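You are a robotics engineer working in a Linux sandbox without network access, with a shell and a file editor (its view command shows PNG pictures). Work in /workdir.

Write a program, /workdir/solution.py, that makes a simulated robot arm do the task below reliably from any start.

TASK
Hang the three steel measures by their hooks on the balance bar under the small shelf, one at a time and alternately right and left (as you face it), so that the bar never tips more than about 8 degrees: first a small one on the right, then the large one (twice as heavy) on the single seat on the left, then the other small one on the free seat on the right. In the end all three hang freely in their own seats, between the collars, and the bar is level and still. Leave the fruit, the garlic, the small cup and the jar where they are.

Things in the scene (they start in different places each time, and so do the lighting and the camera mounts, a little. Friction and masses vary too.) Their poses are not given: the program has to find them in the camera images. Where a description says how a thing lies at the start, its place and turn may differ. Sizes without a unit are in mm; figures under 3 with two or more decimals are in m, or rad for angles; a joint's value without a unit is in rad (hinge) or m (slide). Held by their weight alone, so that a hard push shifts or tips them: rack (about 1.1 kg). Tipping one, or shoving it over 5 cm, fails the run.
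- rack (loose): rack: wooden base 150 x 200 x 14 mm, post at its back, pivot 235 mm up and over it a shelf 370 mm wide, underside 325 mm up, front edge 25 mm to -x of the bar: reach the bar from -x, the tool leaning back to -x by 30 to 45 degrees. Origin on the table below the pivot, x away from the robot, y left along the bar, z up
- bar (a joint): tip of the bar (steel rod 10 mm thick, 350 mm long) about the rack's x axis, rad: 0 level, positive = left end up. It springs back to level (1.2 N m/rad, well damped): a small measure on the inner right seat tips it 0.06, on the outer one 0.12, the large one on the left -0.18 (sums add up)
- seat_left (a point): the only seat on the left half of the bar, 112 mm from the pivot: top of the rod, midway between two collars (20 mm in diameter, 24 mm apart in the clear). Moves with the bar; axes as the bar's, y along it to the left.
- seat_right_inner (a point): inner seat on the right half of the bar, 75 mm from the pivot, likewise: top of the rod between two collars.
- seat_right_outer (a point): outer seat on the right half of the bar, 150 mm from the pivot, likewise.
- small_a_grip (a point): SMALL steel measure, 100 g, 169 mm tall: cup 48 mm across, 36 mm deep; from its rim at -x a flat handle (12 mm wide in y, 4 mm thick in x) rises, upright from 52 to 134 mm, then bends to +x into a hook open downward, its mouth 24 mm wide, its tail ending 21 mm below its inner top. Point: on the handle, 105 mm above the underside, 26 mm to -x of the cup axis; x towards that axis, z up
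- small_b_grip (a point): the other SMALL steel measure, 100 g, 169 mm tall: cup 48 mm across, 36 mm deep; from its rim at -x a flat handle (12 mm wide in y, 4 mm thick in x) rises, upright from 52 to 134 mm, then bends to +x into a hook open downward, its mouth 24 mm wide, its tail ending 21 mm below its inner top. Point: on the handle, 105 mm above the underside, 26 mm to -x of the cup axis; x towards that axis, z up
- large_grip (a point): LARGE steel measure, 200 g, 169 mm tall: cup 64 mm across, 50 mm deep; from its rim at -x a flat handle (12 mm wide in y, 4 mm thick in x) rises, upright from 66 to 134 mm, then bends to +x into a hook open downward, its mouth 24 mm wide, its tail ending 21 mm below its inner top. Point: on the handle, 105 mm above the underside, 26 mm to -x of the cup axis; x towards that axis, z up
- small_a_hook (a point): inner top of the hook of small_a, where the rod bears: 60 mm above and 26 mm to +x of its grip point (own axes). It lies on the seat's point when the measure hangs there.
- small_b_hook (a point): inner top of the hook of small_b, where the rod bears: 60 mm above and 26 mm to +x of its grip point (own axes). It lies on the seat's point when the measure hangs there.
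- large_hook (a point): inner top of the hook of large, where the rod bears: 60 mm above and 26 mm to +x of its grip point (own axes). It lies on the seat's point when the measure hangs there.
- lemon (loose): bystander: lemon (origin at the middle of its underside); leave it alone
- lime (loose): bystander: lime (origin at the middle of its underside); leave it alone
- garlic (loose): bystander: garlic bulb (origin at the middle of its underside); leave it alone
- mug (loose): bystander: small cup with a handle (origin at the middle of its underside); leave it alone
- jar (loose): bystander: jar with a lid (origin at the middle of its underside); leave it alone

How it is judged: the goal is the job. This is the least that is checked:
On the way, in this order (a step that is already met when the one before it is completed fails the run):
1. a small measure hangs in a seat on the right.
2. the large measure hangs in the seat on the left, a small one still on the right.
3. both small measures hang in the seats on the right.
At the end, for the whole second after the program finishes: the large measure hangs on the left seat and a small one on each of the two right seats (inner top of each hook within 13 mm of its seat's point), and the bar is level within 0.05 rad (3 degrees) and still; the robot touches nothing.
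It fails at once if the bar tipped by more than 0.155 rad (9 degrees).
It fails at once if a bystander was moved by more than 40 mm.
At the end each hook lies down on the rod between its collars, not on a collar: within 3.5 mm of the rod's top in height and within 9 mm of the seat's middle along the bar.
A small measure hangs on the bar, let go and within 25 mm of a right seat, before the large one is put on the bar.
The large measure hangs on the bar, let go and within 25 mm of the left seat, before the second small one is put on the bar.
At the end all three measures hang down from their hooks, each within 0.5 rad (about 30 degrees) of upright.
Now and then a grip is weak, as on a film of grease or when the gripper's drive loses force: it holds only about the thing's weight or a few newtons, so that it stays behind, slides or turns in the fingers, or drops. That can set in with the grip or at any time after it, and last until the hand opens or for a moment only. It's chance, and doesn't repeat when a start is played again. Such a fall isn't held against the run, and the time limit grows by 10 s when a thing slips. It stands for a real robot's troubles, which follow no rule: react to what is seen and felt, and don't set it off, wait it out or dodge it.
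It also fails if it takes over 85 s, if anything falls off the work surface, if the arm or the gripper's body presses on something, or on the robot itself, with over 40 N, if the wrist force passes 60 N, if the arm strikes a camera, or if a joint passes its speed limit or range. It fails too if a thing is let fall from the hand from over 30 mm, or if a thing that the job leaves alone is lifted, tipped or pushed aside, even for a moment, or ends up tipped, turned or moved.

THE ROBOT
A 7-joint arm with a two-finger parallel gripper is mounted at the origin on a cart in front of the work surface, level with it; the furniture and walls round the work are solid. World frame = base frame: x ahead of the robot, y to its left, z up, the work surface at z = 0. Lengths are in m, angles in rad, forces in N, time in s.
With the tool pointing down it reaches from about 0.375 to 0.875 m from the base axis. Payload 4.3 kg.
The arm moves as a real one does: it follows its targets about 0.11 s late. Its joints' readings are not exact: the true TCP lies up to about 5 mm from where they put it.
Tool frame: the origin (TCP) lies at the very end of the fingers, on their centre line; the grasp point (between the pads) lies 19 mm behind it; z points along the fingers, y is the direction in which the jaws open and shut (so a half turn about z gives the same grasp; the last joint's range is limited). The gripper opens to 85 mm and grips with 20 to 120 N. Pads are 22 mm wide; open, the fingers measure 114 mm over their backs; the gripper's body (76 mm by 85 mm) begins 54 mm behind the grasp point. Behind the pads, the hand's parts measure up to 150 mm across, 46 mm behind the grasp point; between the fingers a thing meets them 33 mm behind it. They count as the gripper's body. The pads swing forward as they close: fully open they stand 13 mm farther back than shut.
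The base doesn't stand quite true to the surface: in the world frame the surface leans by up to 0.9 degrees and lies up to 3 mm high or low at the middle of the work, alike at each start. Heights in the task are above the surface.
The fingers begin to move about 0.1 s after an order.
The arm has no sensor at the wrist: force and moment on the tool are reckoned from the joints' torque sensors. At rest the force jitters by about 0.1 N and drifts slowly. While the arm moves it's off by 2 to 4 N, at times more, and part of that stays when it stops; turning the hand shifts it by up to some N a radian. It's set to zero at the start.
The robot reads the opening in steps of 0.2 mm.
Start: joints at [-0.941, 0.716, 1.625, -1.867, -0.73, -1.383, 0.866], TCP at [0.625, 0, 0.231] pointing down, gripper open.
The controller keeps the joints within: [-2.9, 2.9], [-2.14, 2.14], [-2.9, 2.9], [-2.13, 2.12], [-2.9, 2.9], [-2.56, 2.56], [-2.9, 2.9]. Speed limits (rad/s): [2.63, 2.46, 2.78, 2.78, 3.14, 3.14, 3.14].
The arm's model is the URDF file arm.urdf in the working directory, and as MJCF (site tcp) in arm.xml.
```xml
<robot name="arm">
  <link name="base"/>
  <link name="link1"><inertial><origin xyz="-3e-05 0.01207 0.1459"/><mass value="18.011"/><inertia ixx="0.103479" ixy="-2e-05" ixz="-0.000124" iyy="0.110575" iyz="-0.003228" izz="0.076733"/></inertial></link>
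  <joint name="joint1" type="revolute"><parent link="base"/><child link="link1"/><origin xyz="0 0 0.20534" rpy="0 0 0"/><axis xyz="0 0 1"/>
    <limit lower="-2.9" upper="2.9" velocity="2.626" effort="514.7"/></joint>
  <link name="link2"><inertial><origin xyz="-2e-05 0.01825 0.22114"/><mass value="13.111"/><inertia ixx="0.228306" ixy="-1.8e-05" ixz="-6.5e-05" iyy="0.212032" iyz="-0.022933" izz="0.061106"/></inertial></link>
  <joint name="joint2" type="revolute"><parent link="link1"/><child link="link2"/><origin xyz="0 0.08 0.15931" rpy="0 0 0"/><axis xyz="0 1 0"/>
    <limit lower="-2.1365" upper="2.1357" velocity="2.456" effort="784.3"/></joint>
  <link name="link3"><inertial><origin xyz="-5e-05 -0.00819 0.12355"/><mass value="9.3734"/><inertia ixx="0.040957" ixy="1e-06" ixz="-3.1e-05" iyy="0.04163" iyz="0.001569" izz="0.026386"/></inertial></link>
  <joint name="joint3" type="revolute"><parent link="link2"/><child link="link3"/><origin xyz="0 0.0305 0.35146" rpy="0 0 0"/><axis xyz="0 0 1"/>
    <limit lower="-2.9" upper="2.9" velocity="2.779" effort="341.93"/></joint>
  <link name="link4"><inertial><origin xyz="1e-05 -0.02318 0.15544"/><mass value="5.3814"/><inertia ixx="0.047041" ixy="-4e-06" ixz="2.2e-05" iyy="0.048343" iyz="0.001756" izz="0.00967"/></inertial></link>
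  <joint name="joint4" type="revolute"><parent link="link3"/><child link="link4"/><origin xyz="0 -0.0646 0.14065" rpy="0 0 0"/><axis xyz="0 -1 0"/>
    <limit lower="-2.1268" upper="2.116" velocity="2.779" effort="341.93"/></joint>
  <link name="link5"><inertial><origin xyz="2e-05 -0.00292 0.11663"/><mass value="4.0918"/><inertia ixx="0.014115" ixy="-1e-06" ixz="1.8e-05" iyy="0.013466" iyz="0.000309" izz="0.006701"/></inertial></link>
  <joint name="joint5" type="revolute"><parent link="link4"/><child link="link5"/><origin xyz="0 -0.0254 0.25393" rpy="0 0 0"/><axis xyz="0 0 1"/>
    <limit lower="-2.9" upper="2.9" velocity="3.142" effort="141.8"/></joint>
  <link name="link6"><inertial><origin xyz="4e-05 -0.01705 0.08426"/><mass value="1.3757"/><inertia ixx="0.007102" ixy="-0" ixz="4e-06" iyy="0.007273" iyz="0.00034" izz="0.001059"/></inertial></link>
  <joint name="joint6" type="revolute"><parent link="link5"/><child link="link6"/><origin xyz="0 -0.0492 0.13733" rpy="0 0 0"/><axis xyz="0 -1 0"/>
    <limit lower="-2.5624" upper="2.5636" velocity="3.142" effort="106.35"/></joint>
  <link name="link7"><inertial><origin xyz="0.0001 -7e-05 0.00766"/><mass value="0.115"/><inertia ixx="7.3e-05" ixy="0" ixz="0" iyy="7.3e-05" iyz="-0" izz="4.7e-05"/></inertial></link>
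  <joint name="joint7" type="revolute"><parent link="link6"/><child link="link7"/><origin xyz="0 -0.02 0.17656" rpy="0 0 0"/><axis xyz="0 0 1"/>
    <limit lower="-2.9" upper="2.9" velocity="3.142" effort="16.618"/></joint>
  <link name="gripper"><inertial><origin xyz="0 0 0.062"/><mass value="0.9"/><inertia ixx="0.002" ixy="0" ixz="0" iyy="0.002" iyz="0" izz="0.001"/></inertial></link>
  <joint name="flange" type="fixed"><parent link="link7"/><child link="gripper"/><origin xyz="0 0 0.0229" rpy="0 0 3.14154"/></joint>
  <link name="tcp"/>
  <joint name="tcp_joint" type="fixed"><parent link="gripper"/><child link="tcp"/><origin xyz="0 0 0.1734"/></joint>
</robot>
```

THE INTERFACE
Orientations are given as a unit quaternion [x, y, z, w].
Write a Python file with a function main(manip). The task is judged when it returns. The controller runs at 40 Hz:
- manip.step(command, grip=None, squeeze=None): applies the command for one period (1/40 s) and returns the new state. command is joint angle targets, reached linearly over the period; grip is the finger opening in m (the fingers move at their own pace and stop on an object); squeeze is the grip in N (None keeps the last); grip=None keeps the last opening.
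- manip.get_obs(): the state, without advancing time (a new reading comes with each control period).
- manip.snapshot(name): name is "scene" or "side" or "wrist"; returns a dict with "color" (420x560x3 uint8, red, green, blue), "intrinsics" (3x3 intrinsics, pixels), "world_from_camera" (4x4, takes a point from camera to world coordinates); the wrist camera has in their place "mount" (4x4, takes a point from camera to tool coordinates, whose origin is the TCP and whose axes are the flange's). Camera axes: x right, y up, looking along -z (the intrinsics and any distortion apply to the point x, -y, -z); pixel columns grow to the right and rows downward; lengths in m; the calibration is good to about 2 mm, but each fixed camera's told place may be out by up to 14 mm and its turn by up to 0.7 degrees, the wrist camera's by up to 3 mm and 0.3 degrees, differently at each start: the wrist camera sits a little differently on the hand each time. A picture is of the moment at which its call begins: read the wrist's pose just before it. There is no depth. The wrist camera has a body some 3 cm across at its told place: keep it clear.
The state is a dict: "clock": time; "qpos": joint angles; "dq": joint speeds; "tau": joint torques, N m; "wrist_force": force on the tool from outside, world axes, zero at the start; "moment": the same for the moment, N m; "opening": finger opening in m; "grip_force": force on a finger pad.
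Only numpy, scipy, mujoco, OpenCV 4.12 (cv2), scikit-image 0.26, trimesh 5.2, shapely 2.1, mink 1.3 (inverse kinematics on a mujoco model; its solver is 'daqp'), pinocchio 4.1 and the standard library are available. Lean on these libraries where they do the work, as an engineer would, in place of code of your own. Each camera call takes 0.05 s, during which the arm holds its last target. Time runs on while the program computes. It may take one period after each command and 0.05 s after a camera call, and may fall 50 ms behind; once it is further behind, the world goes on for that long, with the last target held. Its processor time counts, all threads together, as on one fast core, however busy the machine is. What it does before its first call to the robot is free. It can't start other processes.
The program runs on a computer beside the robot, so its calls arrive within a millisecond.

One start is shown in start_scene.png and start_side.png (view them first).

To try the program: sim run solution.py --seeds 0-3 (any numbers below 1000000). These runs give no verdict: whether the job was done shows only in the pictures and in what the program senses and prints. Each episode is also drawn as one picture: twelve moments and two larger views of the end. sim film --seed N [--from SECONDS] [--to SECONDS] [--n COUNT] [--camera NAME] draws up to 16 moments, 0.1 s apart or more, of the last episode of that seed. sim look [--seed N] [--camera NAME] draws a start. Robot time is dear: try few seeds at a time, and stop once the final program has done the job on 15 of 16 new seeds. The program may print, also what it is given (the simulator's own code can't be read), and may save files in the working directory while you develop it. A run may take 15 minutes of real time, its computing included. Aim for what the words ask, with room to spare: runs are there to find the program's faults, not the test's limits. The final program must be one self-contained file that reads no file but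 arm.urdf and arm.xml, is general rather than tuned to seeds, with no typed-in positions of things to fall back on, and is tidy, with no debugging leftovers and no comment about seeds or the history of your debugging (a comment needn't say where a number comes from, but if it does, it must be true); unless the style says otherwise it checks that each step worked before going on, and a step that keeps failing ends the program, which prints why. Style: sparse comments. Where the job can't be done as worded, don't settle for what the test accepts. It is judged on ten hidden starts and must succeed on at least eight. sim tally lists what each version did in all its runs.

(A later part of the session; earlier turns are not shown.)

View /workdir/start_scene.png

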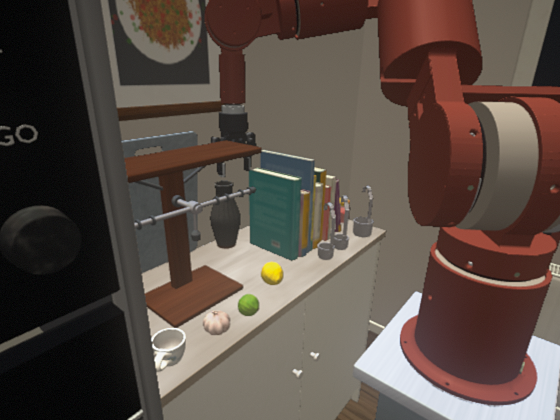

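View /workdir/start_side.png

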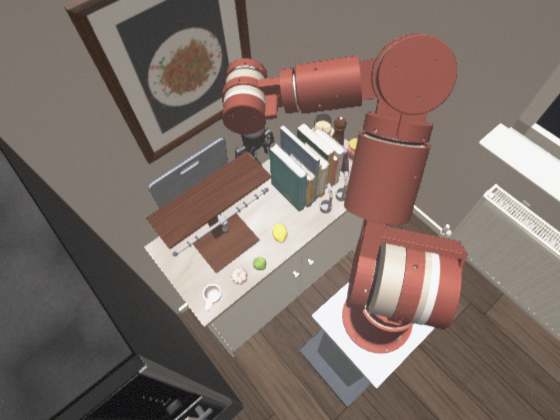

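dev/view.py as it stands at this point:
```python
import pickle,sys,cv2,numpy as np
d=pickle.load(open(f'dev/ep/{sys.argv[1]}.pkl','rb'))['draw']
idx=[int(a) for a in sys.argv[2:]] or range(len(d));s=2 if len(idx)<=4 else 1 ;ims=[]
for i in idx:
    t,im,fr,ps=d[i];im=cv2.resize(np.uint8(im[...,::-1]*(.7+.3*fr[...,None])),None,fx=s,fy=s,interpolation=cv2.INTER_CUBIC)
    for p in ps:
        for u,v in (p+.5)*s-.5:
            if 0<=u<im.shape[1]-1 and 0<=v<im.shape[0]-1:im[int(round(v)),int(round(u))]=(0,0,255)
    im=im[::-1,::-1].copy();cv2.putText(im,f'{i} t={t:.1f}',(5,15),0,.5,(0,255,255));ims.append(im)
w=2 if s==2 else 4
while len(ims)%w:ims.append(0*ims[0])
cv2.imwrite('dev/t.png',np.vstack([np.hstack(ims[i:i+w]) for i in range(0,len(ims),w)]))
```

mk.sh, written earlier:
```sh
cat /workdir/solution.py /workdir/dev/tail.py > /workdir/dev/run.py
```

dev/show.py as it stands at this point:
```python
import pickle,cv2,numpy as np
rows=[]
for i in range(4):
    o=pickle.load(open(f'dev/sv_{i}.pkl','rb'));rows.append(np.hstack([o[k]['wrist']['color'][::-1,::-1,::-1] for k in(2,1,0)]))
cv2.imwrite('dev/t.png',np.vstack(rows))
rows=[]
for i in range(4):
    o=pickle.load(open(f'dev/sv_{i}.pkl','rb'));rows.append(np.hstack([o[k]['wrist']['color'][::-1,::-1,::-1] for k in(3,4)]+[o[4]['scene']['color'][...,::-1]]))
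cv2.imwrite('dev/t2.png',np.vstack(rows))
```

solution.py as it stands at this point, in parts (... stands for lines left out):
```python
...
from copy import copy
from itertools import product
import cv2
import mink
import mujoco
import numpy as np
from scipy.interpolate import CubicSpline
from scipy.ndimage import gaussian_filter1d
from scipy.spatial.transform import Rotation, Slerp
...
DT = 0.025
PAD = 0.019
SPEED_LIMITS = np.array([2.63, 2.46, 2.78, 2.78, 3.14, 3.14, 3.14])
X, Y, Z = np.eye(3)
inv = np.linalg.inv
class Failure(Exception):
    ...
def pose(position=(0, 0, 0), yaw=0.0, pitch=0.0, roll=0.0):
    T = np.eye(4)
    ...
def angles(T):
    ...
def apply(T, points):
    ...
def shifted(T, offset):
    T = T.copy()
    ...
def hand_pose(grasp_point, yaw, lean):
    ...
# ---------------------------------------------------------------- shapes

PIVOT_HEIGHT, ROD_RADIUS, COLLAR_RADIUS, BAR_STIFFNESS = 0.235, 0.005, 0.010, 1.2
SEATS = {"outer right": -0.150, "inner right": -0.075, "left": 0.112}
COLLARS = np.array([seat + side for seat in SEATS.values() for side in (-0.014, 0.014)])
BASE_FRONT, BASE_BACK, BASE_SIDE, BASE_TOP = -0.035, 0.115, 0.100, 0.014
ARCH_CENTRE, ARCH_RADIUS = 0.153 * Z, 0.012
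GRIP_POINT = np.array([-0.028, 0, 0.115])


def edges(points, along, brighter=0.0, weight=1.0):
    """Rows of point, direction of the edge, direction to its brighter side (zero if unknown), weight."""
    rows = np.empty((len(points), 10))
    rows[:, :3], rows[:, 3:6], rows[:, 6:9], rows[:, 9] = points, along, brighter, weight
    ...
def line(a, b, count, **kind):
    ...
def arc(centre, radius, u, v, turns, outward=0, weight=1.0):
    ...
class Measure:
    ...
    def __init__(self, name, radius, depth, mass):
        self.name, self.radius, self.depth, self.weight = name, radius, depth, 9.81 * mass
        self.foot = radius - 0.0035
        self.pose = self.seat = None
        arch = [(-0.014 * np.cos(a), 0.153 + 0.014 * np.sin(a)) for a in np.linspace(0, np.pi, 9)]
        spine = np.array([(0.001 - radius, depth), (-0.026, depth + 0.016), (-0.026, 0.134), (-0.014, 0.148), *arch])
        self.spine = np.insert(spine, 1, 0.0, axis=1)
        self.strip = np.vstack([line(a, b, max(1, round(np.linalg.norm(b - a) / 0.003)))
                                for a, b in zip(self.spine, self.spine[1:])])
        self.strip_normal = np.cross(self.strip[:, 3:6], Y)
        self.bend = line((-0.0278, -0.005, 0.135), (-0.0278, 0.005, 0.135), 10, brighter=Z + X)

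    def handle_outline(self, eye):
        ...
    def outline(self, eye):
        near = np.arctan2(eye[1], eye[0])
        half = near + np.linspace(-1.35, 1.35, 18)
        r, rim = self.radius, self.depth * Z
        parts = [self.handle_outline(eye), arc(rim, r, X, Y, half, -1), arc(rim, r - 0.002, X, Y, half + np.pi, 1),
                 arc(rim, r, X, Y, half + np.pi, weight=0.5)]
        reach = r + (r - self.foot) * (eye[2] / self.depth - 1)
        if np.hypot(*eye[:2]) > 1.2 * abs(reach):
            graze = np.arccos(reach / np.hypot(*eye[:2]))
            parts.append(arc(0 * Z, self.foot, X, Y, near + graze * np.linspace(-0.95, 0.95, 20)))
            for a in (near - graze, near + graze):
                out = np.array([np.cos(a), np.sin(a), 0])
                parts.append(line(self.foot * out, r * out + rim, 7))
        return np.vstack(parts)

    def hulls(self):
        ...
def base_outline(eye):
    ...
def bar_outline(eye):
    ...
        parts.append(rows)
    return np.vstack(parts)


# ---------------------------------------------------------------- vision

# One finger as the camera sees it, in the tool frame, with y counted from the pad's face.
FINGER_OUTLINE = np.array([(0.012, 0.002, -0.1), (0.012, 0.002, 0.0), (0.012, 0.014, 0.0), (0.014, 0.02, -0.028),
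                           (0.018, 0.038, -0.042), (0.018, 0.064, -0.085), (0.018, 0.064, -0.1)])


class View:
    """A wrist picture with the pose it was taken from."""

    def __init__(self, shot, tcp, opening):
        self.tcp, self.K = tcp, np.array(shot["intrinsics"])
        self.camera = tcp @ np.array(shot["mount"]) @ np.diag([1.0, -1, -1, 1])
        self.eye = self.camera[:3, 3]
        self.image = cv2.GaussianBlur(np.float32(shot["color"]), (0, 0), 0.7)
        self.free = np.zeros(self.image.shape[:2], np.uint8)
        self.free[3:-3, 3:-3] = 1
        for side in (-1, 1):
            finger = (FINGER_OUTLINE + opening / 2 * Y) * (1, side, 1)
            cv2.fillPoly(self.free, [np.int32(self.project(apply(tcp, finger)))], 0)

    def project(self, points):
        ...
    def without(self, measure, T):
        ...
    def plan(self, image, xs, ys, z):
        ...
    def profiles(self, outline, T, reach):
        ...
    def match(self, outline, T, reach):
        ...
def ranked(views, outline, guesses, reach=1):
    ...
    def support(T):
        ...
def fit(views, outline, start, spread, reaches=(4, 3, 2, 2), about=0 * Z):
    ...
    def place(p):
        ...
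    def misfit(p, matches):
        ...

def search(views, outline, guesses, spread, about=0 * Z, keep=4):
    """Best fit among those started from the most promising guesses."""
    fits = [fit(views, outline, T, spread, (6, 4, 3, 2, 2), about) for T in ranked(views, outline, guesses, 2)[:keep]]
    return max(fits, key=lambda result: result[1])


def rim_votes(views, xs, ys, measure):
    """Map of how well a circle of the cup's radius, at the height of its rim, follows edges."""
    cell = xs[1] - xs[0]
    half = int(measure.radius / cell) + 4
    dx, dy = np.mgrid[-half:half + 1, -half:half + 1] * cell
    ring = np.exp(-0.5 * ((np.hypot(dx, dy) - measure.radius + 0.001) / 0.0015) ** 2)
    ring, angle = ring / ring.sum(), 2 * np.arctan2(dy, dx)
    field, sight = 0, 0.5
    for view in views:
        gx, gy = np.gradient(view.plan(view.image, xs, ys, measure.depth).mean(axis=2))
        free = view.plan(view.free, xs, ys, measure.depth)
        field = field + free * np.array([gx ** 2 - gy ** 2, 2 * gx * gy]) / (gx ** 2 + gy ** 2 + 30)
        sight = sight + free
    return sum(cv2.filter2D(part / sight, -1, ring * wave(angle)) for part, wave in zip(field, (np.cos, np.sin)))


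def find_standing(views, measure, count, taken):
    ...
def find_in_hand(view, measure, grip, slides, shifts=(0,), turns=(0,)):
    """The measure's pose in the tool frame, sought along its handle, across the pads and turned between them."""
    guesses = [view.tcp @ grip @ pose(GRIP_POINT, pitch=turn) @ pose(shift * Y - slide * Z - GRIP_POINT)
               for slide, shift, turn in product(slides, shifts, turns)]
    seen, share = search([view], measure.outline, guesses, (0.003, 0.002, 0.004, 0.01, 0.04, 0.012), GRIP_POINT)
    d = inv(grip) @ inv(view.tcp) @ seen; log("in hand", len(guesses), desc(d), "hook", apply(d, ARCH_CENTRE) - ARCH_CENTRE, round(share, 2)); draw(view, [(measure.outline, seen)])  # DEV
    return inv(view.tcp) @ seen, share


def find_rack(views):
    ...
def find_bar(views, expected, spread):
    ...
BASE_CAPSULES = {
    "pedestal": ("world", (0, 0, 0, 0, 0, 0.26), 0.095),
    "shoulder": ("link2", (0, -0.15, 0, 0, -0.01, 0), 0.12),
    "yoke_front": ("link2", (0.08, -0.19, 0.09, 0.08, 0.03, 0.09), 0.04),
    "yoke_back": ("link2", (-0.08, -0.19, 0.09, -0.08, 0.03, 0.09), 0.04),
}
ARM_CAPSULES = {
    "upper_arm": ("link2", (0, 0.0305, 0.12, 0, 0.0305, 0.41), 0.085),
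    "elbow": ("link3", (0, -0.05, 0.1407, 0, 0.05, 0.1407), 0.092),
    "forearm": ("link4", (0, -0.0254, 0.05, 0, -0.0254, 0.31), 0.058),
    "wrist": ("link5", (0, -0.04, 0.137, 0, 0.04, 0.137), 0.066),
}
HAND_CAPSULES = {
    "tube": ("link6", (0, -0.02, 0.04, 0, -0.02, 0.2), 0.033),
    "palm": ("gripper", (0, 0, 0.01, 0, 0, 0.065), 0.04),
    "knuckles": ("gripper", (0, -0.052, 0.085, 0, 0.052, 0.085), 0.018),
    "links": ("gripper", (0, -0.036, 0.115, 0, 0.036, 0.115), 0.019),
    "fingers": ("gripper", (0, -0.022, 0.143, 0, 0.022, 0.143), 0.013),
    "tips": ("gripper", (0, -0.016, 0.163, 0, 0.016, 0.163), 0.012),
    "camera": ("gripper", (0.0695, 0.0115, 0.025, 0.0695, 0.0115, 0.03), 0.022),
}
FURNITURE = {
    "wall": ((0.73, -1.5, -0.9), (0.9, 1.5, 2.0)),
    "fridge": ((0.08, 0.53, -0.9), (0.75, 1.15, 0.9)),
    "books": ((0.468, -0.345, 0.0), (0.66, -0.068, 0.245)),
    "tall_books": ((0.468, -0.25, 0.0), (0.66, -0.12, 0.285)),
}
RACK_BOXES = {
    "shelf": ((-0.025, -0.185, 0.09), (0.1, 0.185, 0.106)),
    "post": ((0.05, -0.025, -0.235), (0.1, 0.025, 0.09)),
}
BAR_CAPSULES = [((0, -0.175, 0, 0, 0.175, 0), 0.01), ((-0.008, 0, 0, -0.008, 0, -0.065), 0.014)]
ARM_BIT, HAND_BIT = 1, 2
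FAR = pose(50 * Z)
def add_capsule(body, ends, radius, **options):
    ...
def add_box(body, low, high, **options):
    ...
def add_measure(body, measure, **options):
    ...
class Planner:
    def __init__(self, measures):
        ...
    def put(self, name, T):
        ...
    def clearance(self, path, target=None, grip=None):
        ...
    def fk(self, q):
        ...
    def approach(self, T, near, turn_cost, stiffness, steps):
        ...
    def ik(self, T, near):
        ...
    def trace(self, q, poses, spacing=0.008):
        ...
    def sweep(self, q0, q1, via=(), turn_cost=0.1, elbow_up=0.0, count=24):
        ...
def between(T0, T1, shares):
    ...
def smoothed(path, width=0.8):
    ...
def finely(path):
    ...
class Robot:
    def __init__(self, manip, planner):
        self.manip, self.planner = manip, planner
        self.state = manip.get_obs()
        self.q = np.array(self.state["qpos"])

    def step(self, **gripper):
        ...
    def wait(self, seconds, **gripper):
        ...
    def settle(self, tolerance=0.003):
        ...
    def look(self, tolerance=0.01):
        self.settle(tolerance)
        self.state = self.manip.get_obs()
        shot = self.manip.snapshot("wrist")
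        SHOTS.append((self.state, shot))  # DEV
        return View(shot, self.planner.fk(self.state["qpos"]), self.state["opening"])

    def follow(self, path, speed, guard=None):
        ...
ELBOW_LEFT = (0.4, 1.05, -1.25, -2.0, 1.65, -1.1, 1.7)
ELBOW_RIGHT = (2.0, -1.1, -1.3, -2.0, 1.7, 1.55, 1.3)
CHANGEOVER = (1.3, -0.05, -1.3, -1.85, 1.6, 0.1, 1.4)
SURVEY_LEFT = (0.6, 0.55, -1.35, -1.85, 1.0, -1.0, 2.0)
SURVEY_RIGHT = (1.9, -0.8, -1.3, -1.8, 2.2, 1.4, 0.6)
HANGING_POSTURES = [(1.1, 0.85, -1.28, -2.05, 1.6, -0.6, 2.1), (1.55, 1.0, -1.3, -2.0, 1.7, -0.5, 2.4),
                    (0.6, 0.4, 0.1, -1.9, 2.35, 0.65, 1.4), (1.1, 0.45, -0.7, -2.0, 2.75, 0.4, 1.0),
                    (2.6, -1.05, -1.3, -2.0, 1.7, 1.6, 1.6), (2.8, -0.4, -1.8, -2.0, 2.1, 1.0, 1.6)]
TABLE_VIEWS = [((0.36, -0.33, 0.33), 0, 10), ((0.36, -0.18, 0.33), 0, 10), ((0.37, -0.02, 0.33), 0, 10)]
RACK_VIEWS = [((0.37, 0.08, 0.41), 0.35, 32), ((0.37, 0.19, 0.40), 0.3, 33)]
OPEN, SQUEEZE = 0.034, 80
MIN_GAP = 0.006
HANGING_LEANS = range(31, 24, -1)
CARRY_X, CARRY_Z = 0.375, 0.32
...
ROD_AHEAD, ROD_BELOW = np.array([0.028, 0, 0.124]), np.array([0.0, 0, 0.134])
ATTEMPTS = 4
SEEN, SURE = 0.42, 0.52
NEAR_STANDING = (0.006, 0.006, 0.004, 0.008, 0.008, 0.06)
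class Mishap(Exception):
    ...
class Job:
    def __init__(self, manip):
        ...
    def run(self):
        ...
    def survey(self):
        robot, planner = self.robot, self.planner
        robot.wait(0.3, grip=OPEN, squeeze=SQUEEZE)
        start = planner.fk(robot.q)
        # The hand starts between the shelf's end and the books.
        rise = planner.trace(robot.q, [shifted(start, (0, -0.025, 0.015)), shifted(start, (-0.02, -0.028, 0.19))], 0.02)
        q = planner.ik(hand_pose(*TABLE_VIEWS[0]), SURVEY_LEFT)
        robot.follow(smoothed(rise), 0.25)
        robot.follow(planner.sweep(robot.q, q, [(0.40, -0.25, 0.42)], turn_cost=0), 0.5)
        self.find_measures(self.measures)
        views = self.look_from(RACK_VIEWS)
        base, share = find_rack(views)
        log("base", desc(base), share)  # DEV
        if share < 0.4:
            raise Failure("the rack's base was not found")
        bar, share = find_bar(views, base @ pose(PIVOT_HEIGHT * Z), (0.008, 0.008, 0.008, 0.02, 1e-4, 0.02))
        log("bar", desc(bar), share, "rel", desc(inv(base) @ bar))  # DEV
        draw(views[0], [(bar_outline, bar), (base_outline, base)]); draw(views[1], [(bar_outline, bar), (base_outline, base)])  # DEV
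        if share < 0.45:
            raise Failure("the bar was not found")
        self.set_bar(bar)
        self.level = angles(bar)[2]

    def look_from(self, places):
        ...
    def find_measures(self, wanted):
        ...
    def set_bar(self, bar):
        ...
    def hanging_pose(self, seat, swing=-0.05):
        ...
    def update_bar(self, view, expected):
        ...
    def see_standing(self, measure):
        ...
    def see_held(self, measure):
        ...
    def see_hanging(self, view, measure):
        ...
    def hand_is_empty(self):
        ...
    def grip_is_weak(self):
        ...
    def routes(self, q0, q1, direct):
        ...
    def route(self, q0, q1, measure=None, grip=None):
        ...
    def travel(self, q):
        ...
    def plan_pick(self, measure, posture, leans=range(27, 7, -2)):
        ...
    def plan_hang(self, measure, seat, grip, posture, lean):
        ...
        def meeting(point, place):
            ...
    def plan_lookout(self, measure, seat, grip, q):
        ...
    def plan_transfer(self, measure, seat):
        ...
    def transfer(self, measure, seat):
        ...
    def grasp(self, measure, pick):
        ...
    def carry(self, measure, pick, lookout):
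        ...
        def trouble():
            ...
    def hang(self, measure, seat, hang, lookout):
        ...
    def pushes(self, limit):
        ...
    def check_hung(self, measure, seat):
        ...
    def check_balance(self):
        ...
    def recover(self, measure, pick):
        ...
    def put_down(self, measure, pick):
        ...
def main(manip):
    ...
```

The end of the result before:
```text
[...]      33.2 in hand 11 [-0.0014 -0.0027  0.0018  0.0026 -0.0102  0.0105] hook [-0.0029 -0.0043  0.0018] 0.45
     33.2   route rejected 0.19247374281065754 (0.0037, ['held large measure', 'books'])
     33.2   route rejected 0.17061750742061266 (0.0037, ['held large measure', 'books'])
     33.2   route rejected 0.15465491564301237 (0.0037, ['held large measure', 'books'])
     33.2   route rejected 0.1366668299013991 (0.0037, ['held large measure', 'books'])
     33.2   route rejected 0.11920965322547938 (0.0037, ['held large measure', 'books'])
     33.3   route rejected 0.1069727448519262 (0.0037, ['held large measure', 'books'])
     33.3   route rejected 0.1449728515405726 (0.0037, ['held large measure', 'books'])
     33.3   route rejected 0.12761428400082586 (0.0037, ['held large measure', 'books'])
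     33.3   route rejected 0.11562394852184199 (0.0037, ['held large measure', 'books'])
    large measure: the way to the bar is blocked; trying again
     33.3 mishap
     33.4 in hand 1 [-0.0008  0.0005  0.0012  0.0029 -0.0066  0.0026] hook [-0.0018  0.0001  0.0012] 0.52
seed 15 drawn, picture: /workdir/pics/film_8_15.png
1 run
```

```bash
cd /workdir; ls dev/ep; sim film --seed 15 --from 30.5 --to 33.9 --n 8 --camera wrist
```

View /workdir/pics/film_8_15.png

```text
0.pkl
1.pkl
picture: /workdir/pics/part_0_15.png
```

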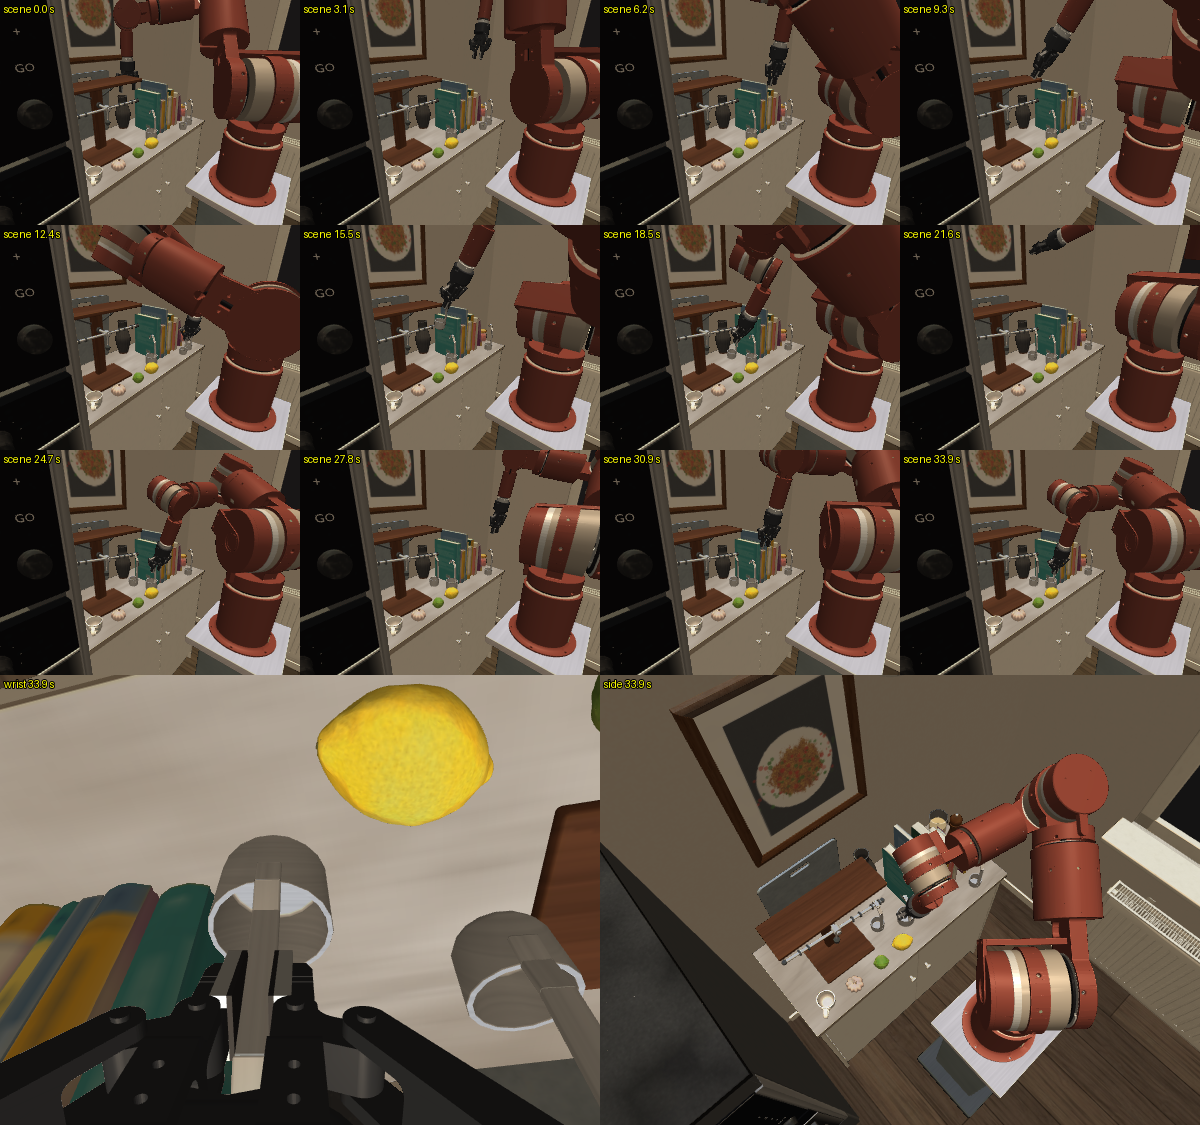

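```bash
cd /workdir; cat > dev/t12.py <<'E'
from run import *
import run
d=pickle.load(open('dev/ep/1.pkl','rb'))
m=Measure('s',.024,.036,.1);P=Planner([m])
V=[View(sh,P.fk(st['qpos']),st['opening']) for st,sh in d['shots']]
M=pose((.409,-.2465,.007),-.5699,-.005,-.0056)
seen,sh=fit([V[5]],m.outline,M,NEAR_STANDING,(7,5,3,2,2));ims=[]
def ov(v,T,x0=170,x1=320,y0=140,y1=420,s=5):
    im=cv2.resize(np.uint8(np.clip(v.image[y0:y1,x0:x1,::-1]*1.25,0,255)),None,fx=s,fy=s,interpolation=cv2.INTER_CUBIC)
    rows,px,n,st=v.profiles(m.outline,T,1)
    for u,w in (px-(x0,y0)+.5)*s-.5:cv2.circle(im,(int(round(u)),int(round(w))),1,(0,0,255),-1)
    return im[::-1,::-1]
ims.append(ov(V[5],seen))
g=inv(V[6].tcp)@seen
for k,sp in((7,(.003,.004,.004,.03,.04,.1)),(7,(.003,.004,.004,.005,.04,.005))):
    T,s=search([V[k]],m.outline,[V[k].tcp@g@pose(y*Y) for y in np.arange(-.005,.005,.001)],sp,GRIP_POINT);print(desc(inv(g)@inv(V[k].tcp)@T),s,desc(inv(V[k].tcp)@T@pose(GRIP_POINT)));ims.append(ov(V[k],T))
cv2.imwrite('dev/t.png',np.hstack(ims))
E
python dev/t12.py
```

View /workdir/dev/t.png

```text
[-0.0008 -0.0022  0.0002  0.0852  0.0182 -0.0068] 0.6227544910179641 [-0.0015 -0.0032 -0.0191  3.0492 -0.4179 -3.1115]
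[-0.     -0.0039  0.0002  0.0003  0.0138 -0.0017] 0.4764705882352941 [-0.0017 -0.0032 -0.0189 -3.1411 -0.4151  3.1406]
```

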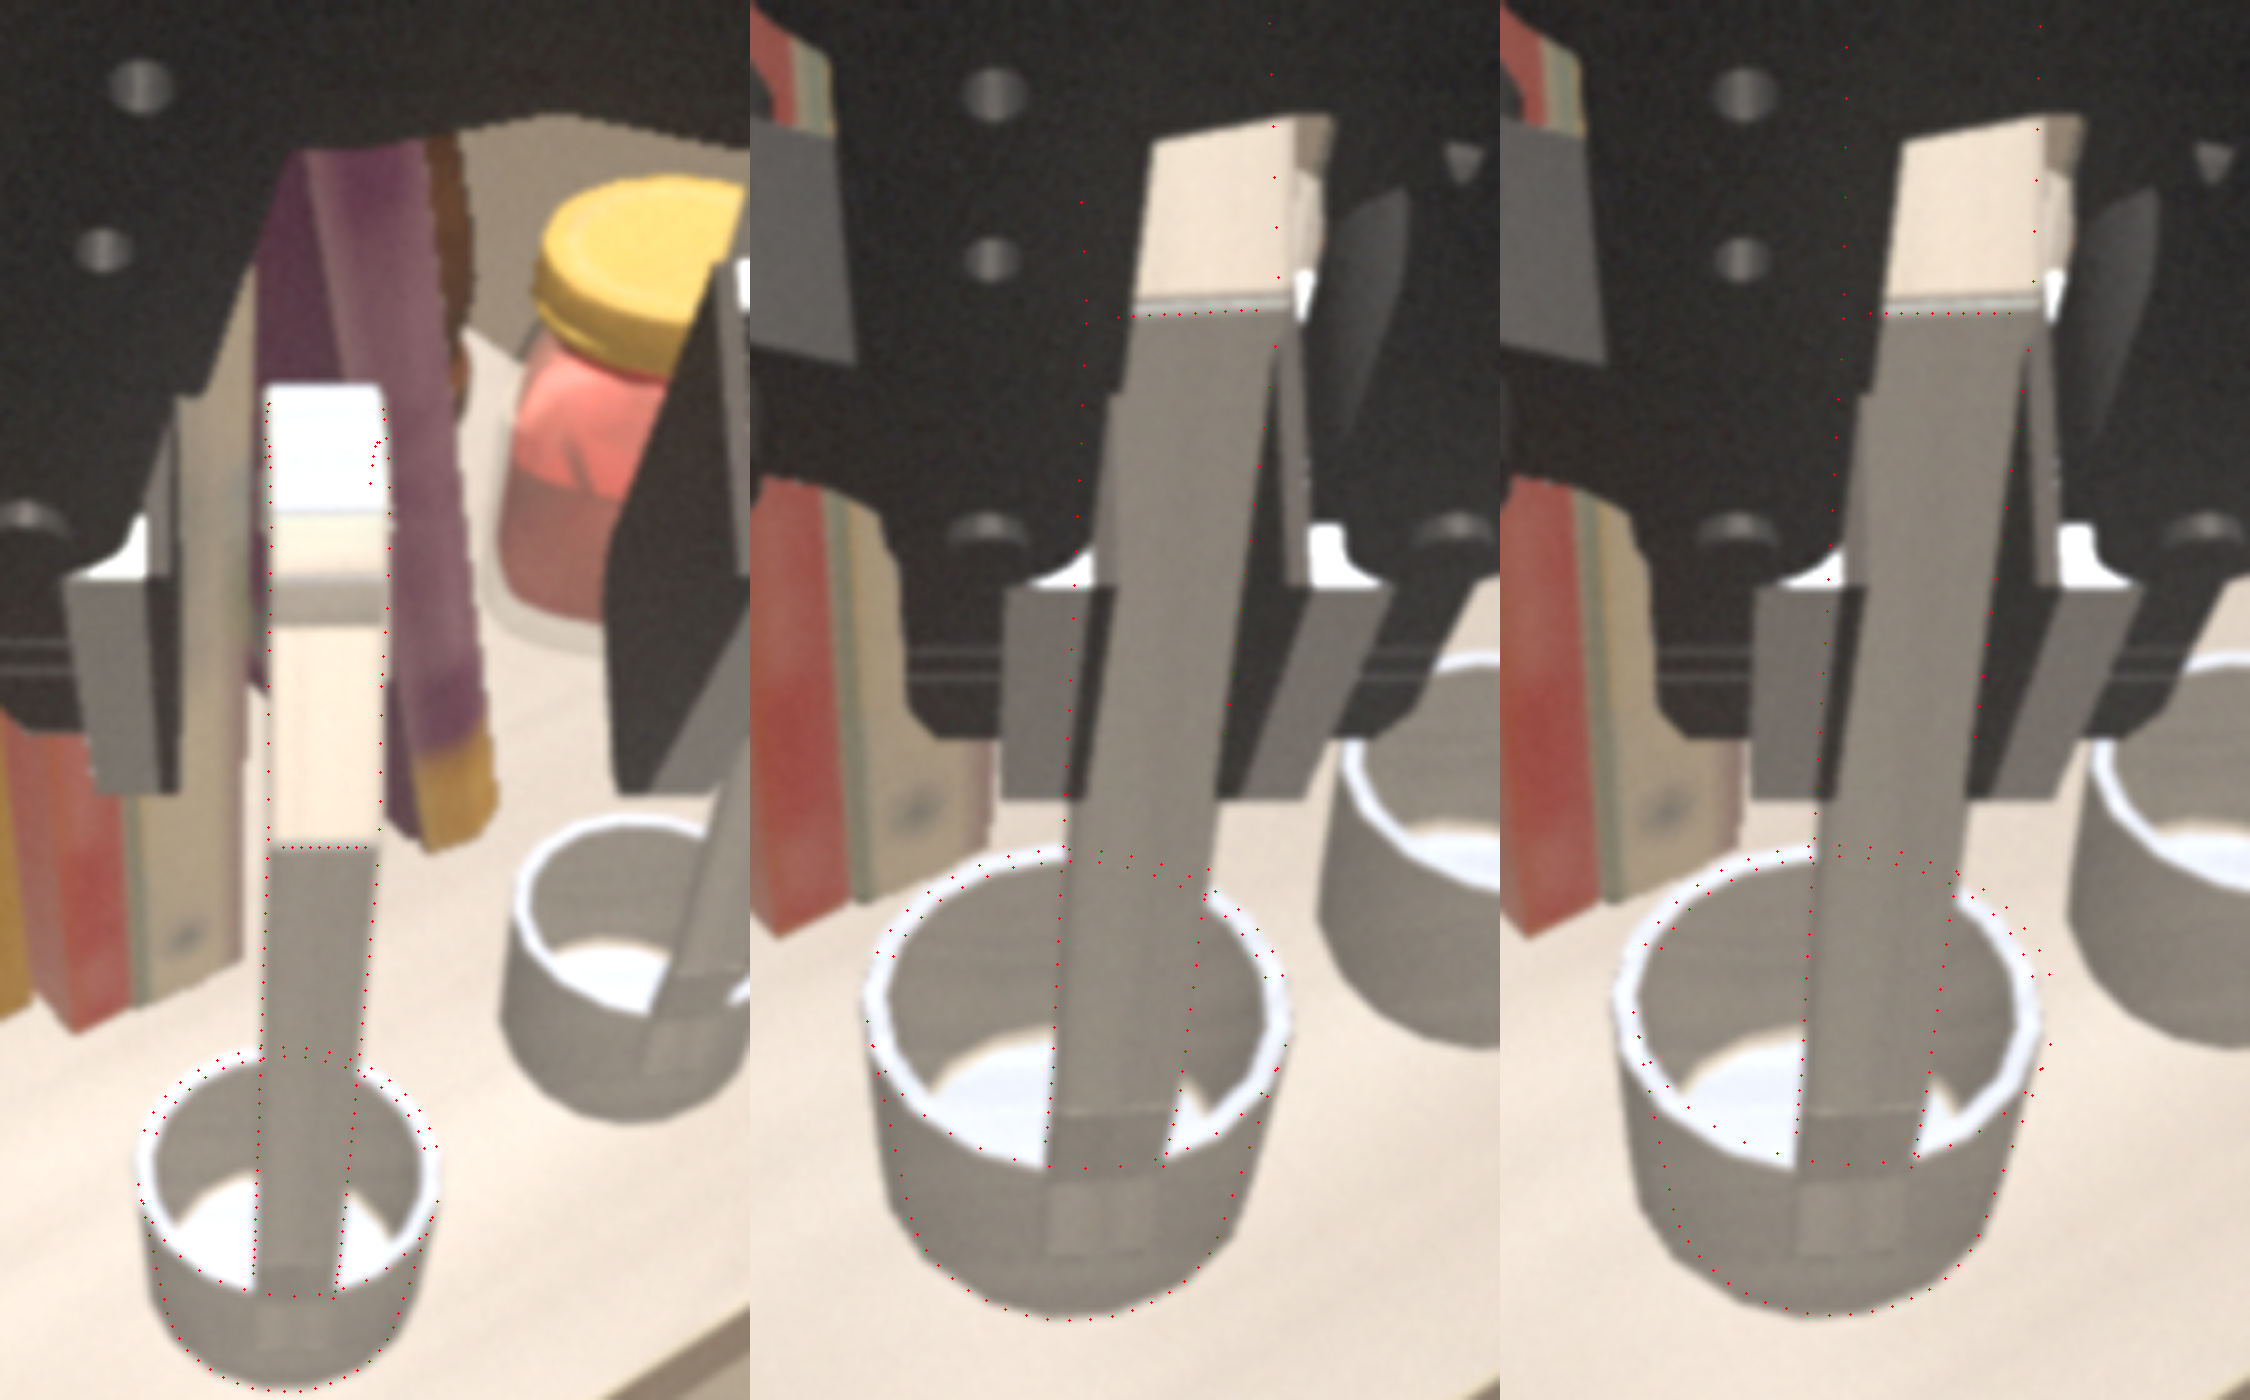

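```bash
cd /workdir; python - <<'E'
s=open('solution.py').read()
def rep(a,b,n=1):
    global s
    assert s.count(a)>=1,a
    s=s.replace(a,b)
def block(a,b,new):
    global s
    i=s.index(a);j=s.index(b,i);s=s[:i]+new+s[j:]
block("FINGER_OUTLINE = ","class View",'''FINGER_OUTLINE = np.array([(0.018, -0.02, -0.1), (0.018, -0.02, -0.08), (0.018, 0.0, -0.08), (0.012, 0.0, -0.04),
                           (0.012, 0.0, -0.002), (0.012, 0.012, -0.002), (0.014, 0.018, -0.028),
                           (0.018, 0.036, -0.042), (0.018, 0.062, -0.085), (0.018, 0.062, -0.1)])


''')
rep("def __init__(self, shot, tcp, opening):","def __init__(self, shot, tcp, opening, offset):")
rep('self.camera = tcp @ np.array(shot["mount"]) @','self.camera = tcp @ shifted(np.array(shot["mount"]), offset * Y) @')
rep('self.state["opening"])\n\n    def follow','self.state["opening"], self.camera_offset)\n\n    def follow')
rep("        self.q = np.array(self.state[\"qpos\"])\n","        self.q = np.array(self.state[\"qpos\"])\n        self.camera_offset = 0.0\n")
rep("def rim_votes",'''def find_camera_offset(view, opening):
    """How far along the jaws' axis the camera sits from its told place, judged by the two pads."""
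    def pads(_):
        y = opening / 2 + 0.0015
        return np.vstack([line((0.011, s * y, -0.019), (0.011, s * y, -0.005), 30, brighter=s * Y) for s in (-1, 1)])

    view = copy(view)
    view.free = np.ones_like(view.free)
    guesses = [view.tcp @ pose(dy * Y) for dy in np.arange(-0.005, 0.0051, 0.0005)]
    seen, share = search([view], pads, guesses, (0.002, 0.003, 0.003, 0.005, 0.005, 0.005))
    log("pads", desc(inv(view.tcp) @ seen), share); draw(view, [(pads, seen)])  # DEV
    return -(inv(view.tcp) @ seen)[1, 3] if share > 0.7 else 0.0


def rim_votes''')
rep("        self.find_measures(self.measures)\n","        robot.camera_offset = find_camera_offset(robot.look(), robot.state[\"opening\"])\n        self.find_measures(self.measures)\n")
rep("(0.003, 0.002, 0.004, 0.01, 0.04, 0.012)","(0.002, 0.002, 0.003, 0.015, 0.03, 0.06)")
rep("self.foot = radius - 0.0035","self.foot = radius - FOOT")
rep("parts.append(arc(0 * Z, self.foot,","parts.append(arc(FZ * Z, self.foot,")
rep("line(self.foot * out, r","line(self.foot * out + FZ * Z, r")
rep("GRIP_POINT = ","FOOT, FZ = 0.0022, 0.002\nGRIP_POINT = ")
open('solution.py','w').write(s)
E
sh dev/mk.sh; cat > dev/t13.py <<'E'
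from run import *
import run
class F:
    def get_obs(s):return dict(clock=0)
run.MANIP=F()
for i in range(4):
    o=pickle.load(open(f'dev/sv_{i}.pkl','rb'));print([find_camera_offset(View(v['wrist'],v['T'],.03,0),.03) for v in o[:2]])
d=pickle.load(open('dev/ep/1.pkl','rb'));P=Planner([])
mk=lambda off:[View(sh,P.fk(st['qpos']),st['opening'],off) for st,sh in d['shots']]
off=find_camera_offset(mk(0)[0],.034);V=mk(off);print(off)
for f in(.0015,.002,.0025,.003):
  for fz in(0,.001,.002,.003):
    run.FOOT,run.FZ=f,fz;m=Measure('s',.024,.036,.1);L=Measure('s',.032,.05,.1)
    M,s0=fit(V[:3],m.outline,pose((.409,-.2435,.007),-.5699),(0.01, 0.01, 0.005, 0.012, 0.012, 0.2),(6,4,3,2,2))
    s3=fit(V[:3],L.outline,pose((.4723,-.022,.006),-.21),(0.01, 0.01, 0.005, 0.012, 0.012, 0.2),(6,4,3,2,2))[1]
    seen,s1=fit([V[5]],m.outline,M,NEAR_STANDING,(7,5,3,2,2));g=inv(V[6].tcp)@seen
    T,s=search([V[7]],m.outline,[V[7].tcp@g@pose(y*Y) for y in np.arange(-.005,.005,.001)],(0.002, 0.002, 0.003, 0.015, 0.03, 0.06),GRIP_POINT)
    print(f,fz,np.round([s0,s3,s1,s],2),desc(inv(g)@inv(V[7].tcp)@T),desc(inv(V[7].tcp)@T@pose(GRIP_POINT))[:3])
draw(V[7],[(m.outline,T)]);DRAW[:]=DRAW[-2:]
pickle.dump(dict(draw=[(t,np.uint8(v.image),fr,p) for t,v,fr,p in DRAW]),open('dev/x.pkl','wb'))
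E
python dev/t13.py; python dev/view.py ../x
```

View /workdir/dev/t.png

```text
  0.0 pads [-0.0016  0.0007  0.     -0.0001  0.0001  0.0001] 0.95
  0.0 pads [-0.0016  0.0007  0.     -0.0001  0.0001  0.    ] 0.9166666666666666
[np.float64(-0.0006855709598085902), np.float64(-0.0006913429877560551)]
  0.0 pads [-0.0017 -0.0021  0.     -0.0002  0.0001 -0.0001] 1.0
  0.0 pads [-0.0017 -0.0021  0.     -0.0002  0.0001 -0.0001] 1.0
[np.float64(0.002138972411755369), np.float64(0.002149837629387197)]
  0.0 pads [ 0.0005 -0.0029 -0.      0.0001 -0.0002 -0.0002] 0.9
  0.0 pads [ 0.0006 -0.0029 -0.      0.0001 -0.0001 -0.0004] 0.9
[np.float64(0.002906741982875105), np.float64(0.002877775999759191)]
  0.0 pads [-0.0001 -0.0011 -0.      0.     -0.0001 -0.    ] 0.9166666666666666
  0.0 pads [-0.0001 -0.0012 -0.      0.     -0.0001 -0.    ] 0.9666666666666667
[np.float64(0.0011405988900290431), np.float64(0.0011568046684712618)]
  0.0 pads [ 0.0006 -0.0029  0.      0.0001 -0.0001  0.0001] 0.85
0.002922776354716161
0.0015 0 [0.72 0.68 0.7  0.63] [-0.001  -0.0023 -0.0006  0.07    0.0189 -0.0052] [-0.0005 -0.     -0.0205]
0.0015 0.001 [0.71 0.73 0.7  0.65] [-0.0013 -0.0022 -0.0001  0.0736  0.0204 -0.0041] [-0.0008 -0.0002 -0.0201]
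0.0015 0.002 [0.75 0.73 0.74 0.66] [-0.0009 -0.0024 -0.0004  0.0726  0.0167 -0.0069] [-0.0004  0.     -0.0206]
0.0015 0.003 [0.75 0.74 0.78 0.74] [-0.0008 -0.0024 -0.0004  0.0735  0.016  -0.0072] [-0.0004  0.     -0.0206]
0.002 0 [0.72 0.69 0.69 0.61] [-0.0014 -0.0025  0.0001  0.0656  0.019  -0.0069] [-0.0006  0.     -0.0204]
0.002 0.001 [0.74 0.73 0.72 0.65] [-0.0008 -0.0023 -0.0004  0.0729  0.0171 -0.0052] [-0.0006 -0.0001 -0.0204]
0.002 0.002 [0.75 0.73 0.76 0.71] [-0.0008 -0.0025 -0.0002  0.0714  0.0155 -0.0076] [-0.0005  0.     -0.0205]
0.002 0.003 [0.74 0.74 0.78 0.73] [-0.0007 -0.0024 -0.0004  0.0727  0.0167 -0.0061] [-0.0006 -0.     -0.0203]
0.0025 0 [0.73 0.72 0.7  0.62] [-0.0013 -0.0027  0.0002  0.0615  0.0179 -0.0075] [-0.0006  0.     -0.0203]
0.0025 0.001 [0.73 0.73 0.72 0.66] [-0.0009 -0.0025 -0.      0.0719  0.0163 -0.0076] [-0.0007 -0.     -0.0202]
0.0025 0.002 [0.75 0.75 0.74 0.7 ] [-0.001  -0.0025  0.0001  0.0708  0.0158 -0.0075] [-0.0007 -0.     -0.0202]
0.0025 0.003 [0.74 0.76 0.75 0.67] [-0.0011 -0.0025  0.0004  0.0656  0.0158 -0.0066] [-0.0007 -0.     -0.0201]
0.003 0 [0.73 0.72 0.72 0.63] [-0.001  -0.0027  0.0004  0.0664  0.0147 -0.0083] [-0.0008 -0.     -0.0201]
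0.003 0.001 [0.72 0.73 0.73 0.68] [-0.0008 -0.0024  0.0001  0.0732  0.0162 -0.0069] [-0.001  -0.0001 -0.0197]
0.003 0.002 [0.72 0.73 0.72 0.66] [-0.0011 -0.0024  0.0004  0.0672  0.016  -0.0044] [-0.0009 -0.0002 -0.0199]
0.003 0.003 [0.7  0.73 0.73 0.63] [-0.0009 -0.0027  0.0002  0.0579  0.0142 -0.0064] [-0.0004  0.     -0.0206]
```

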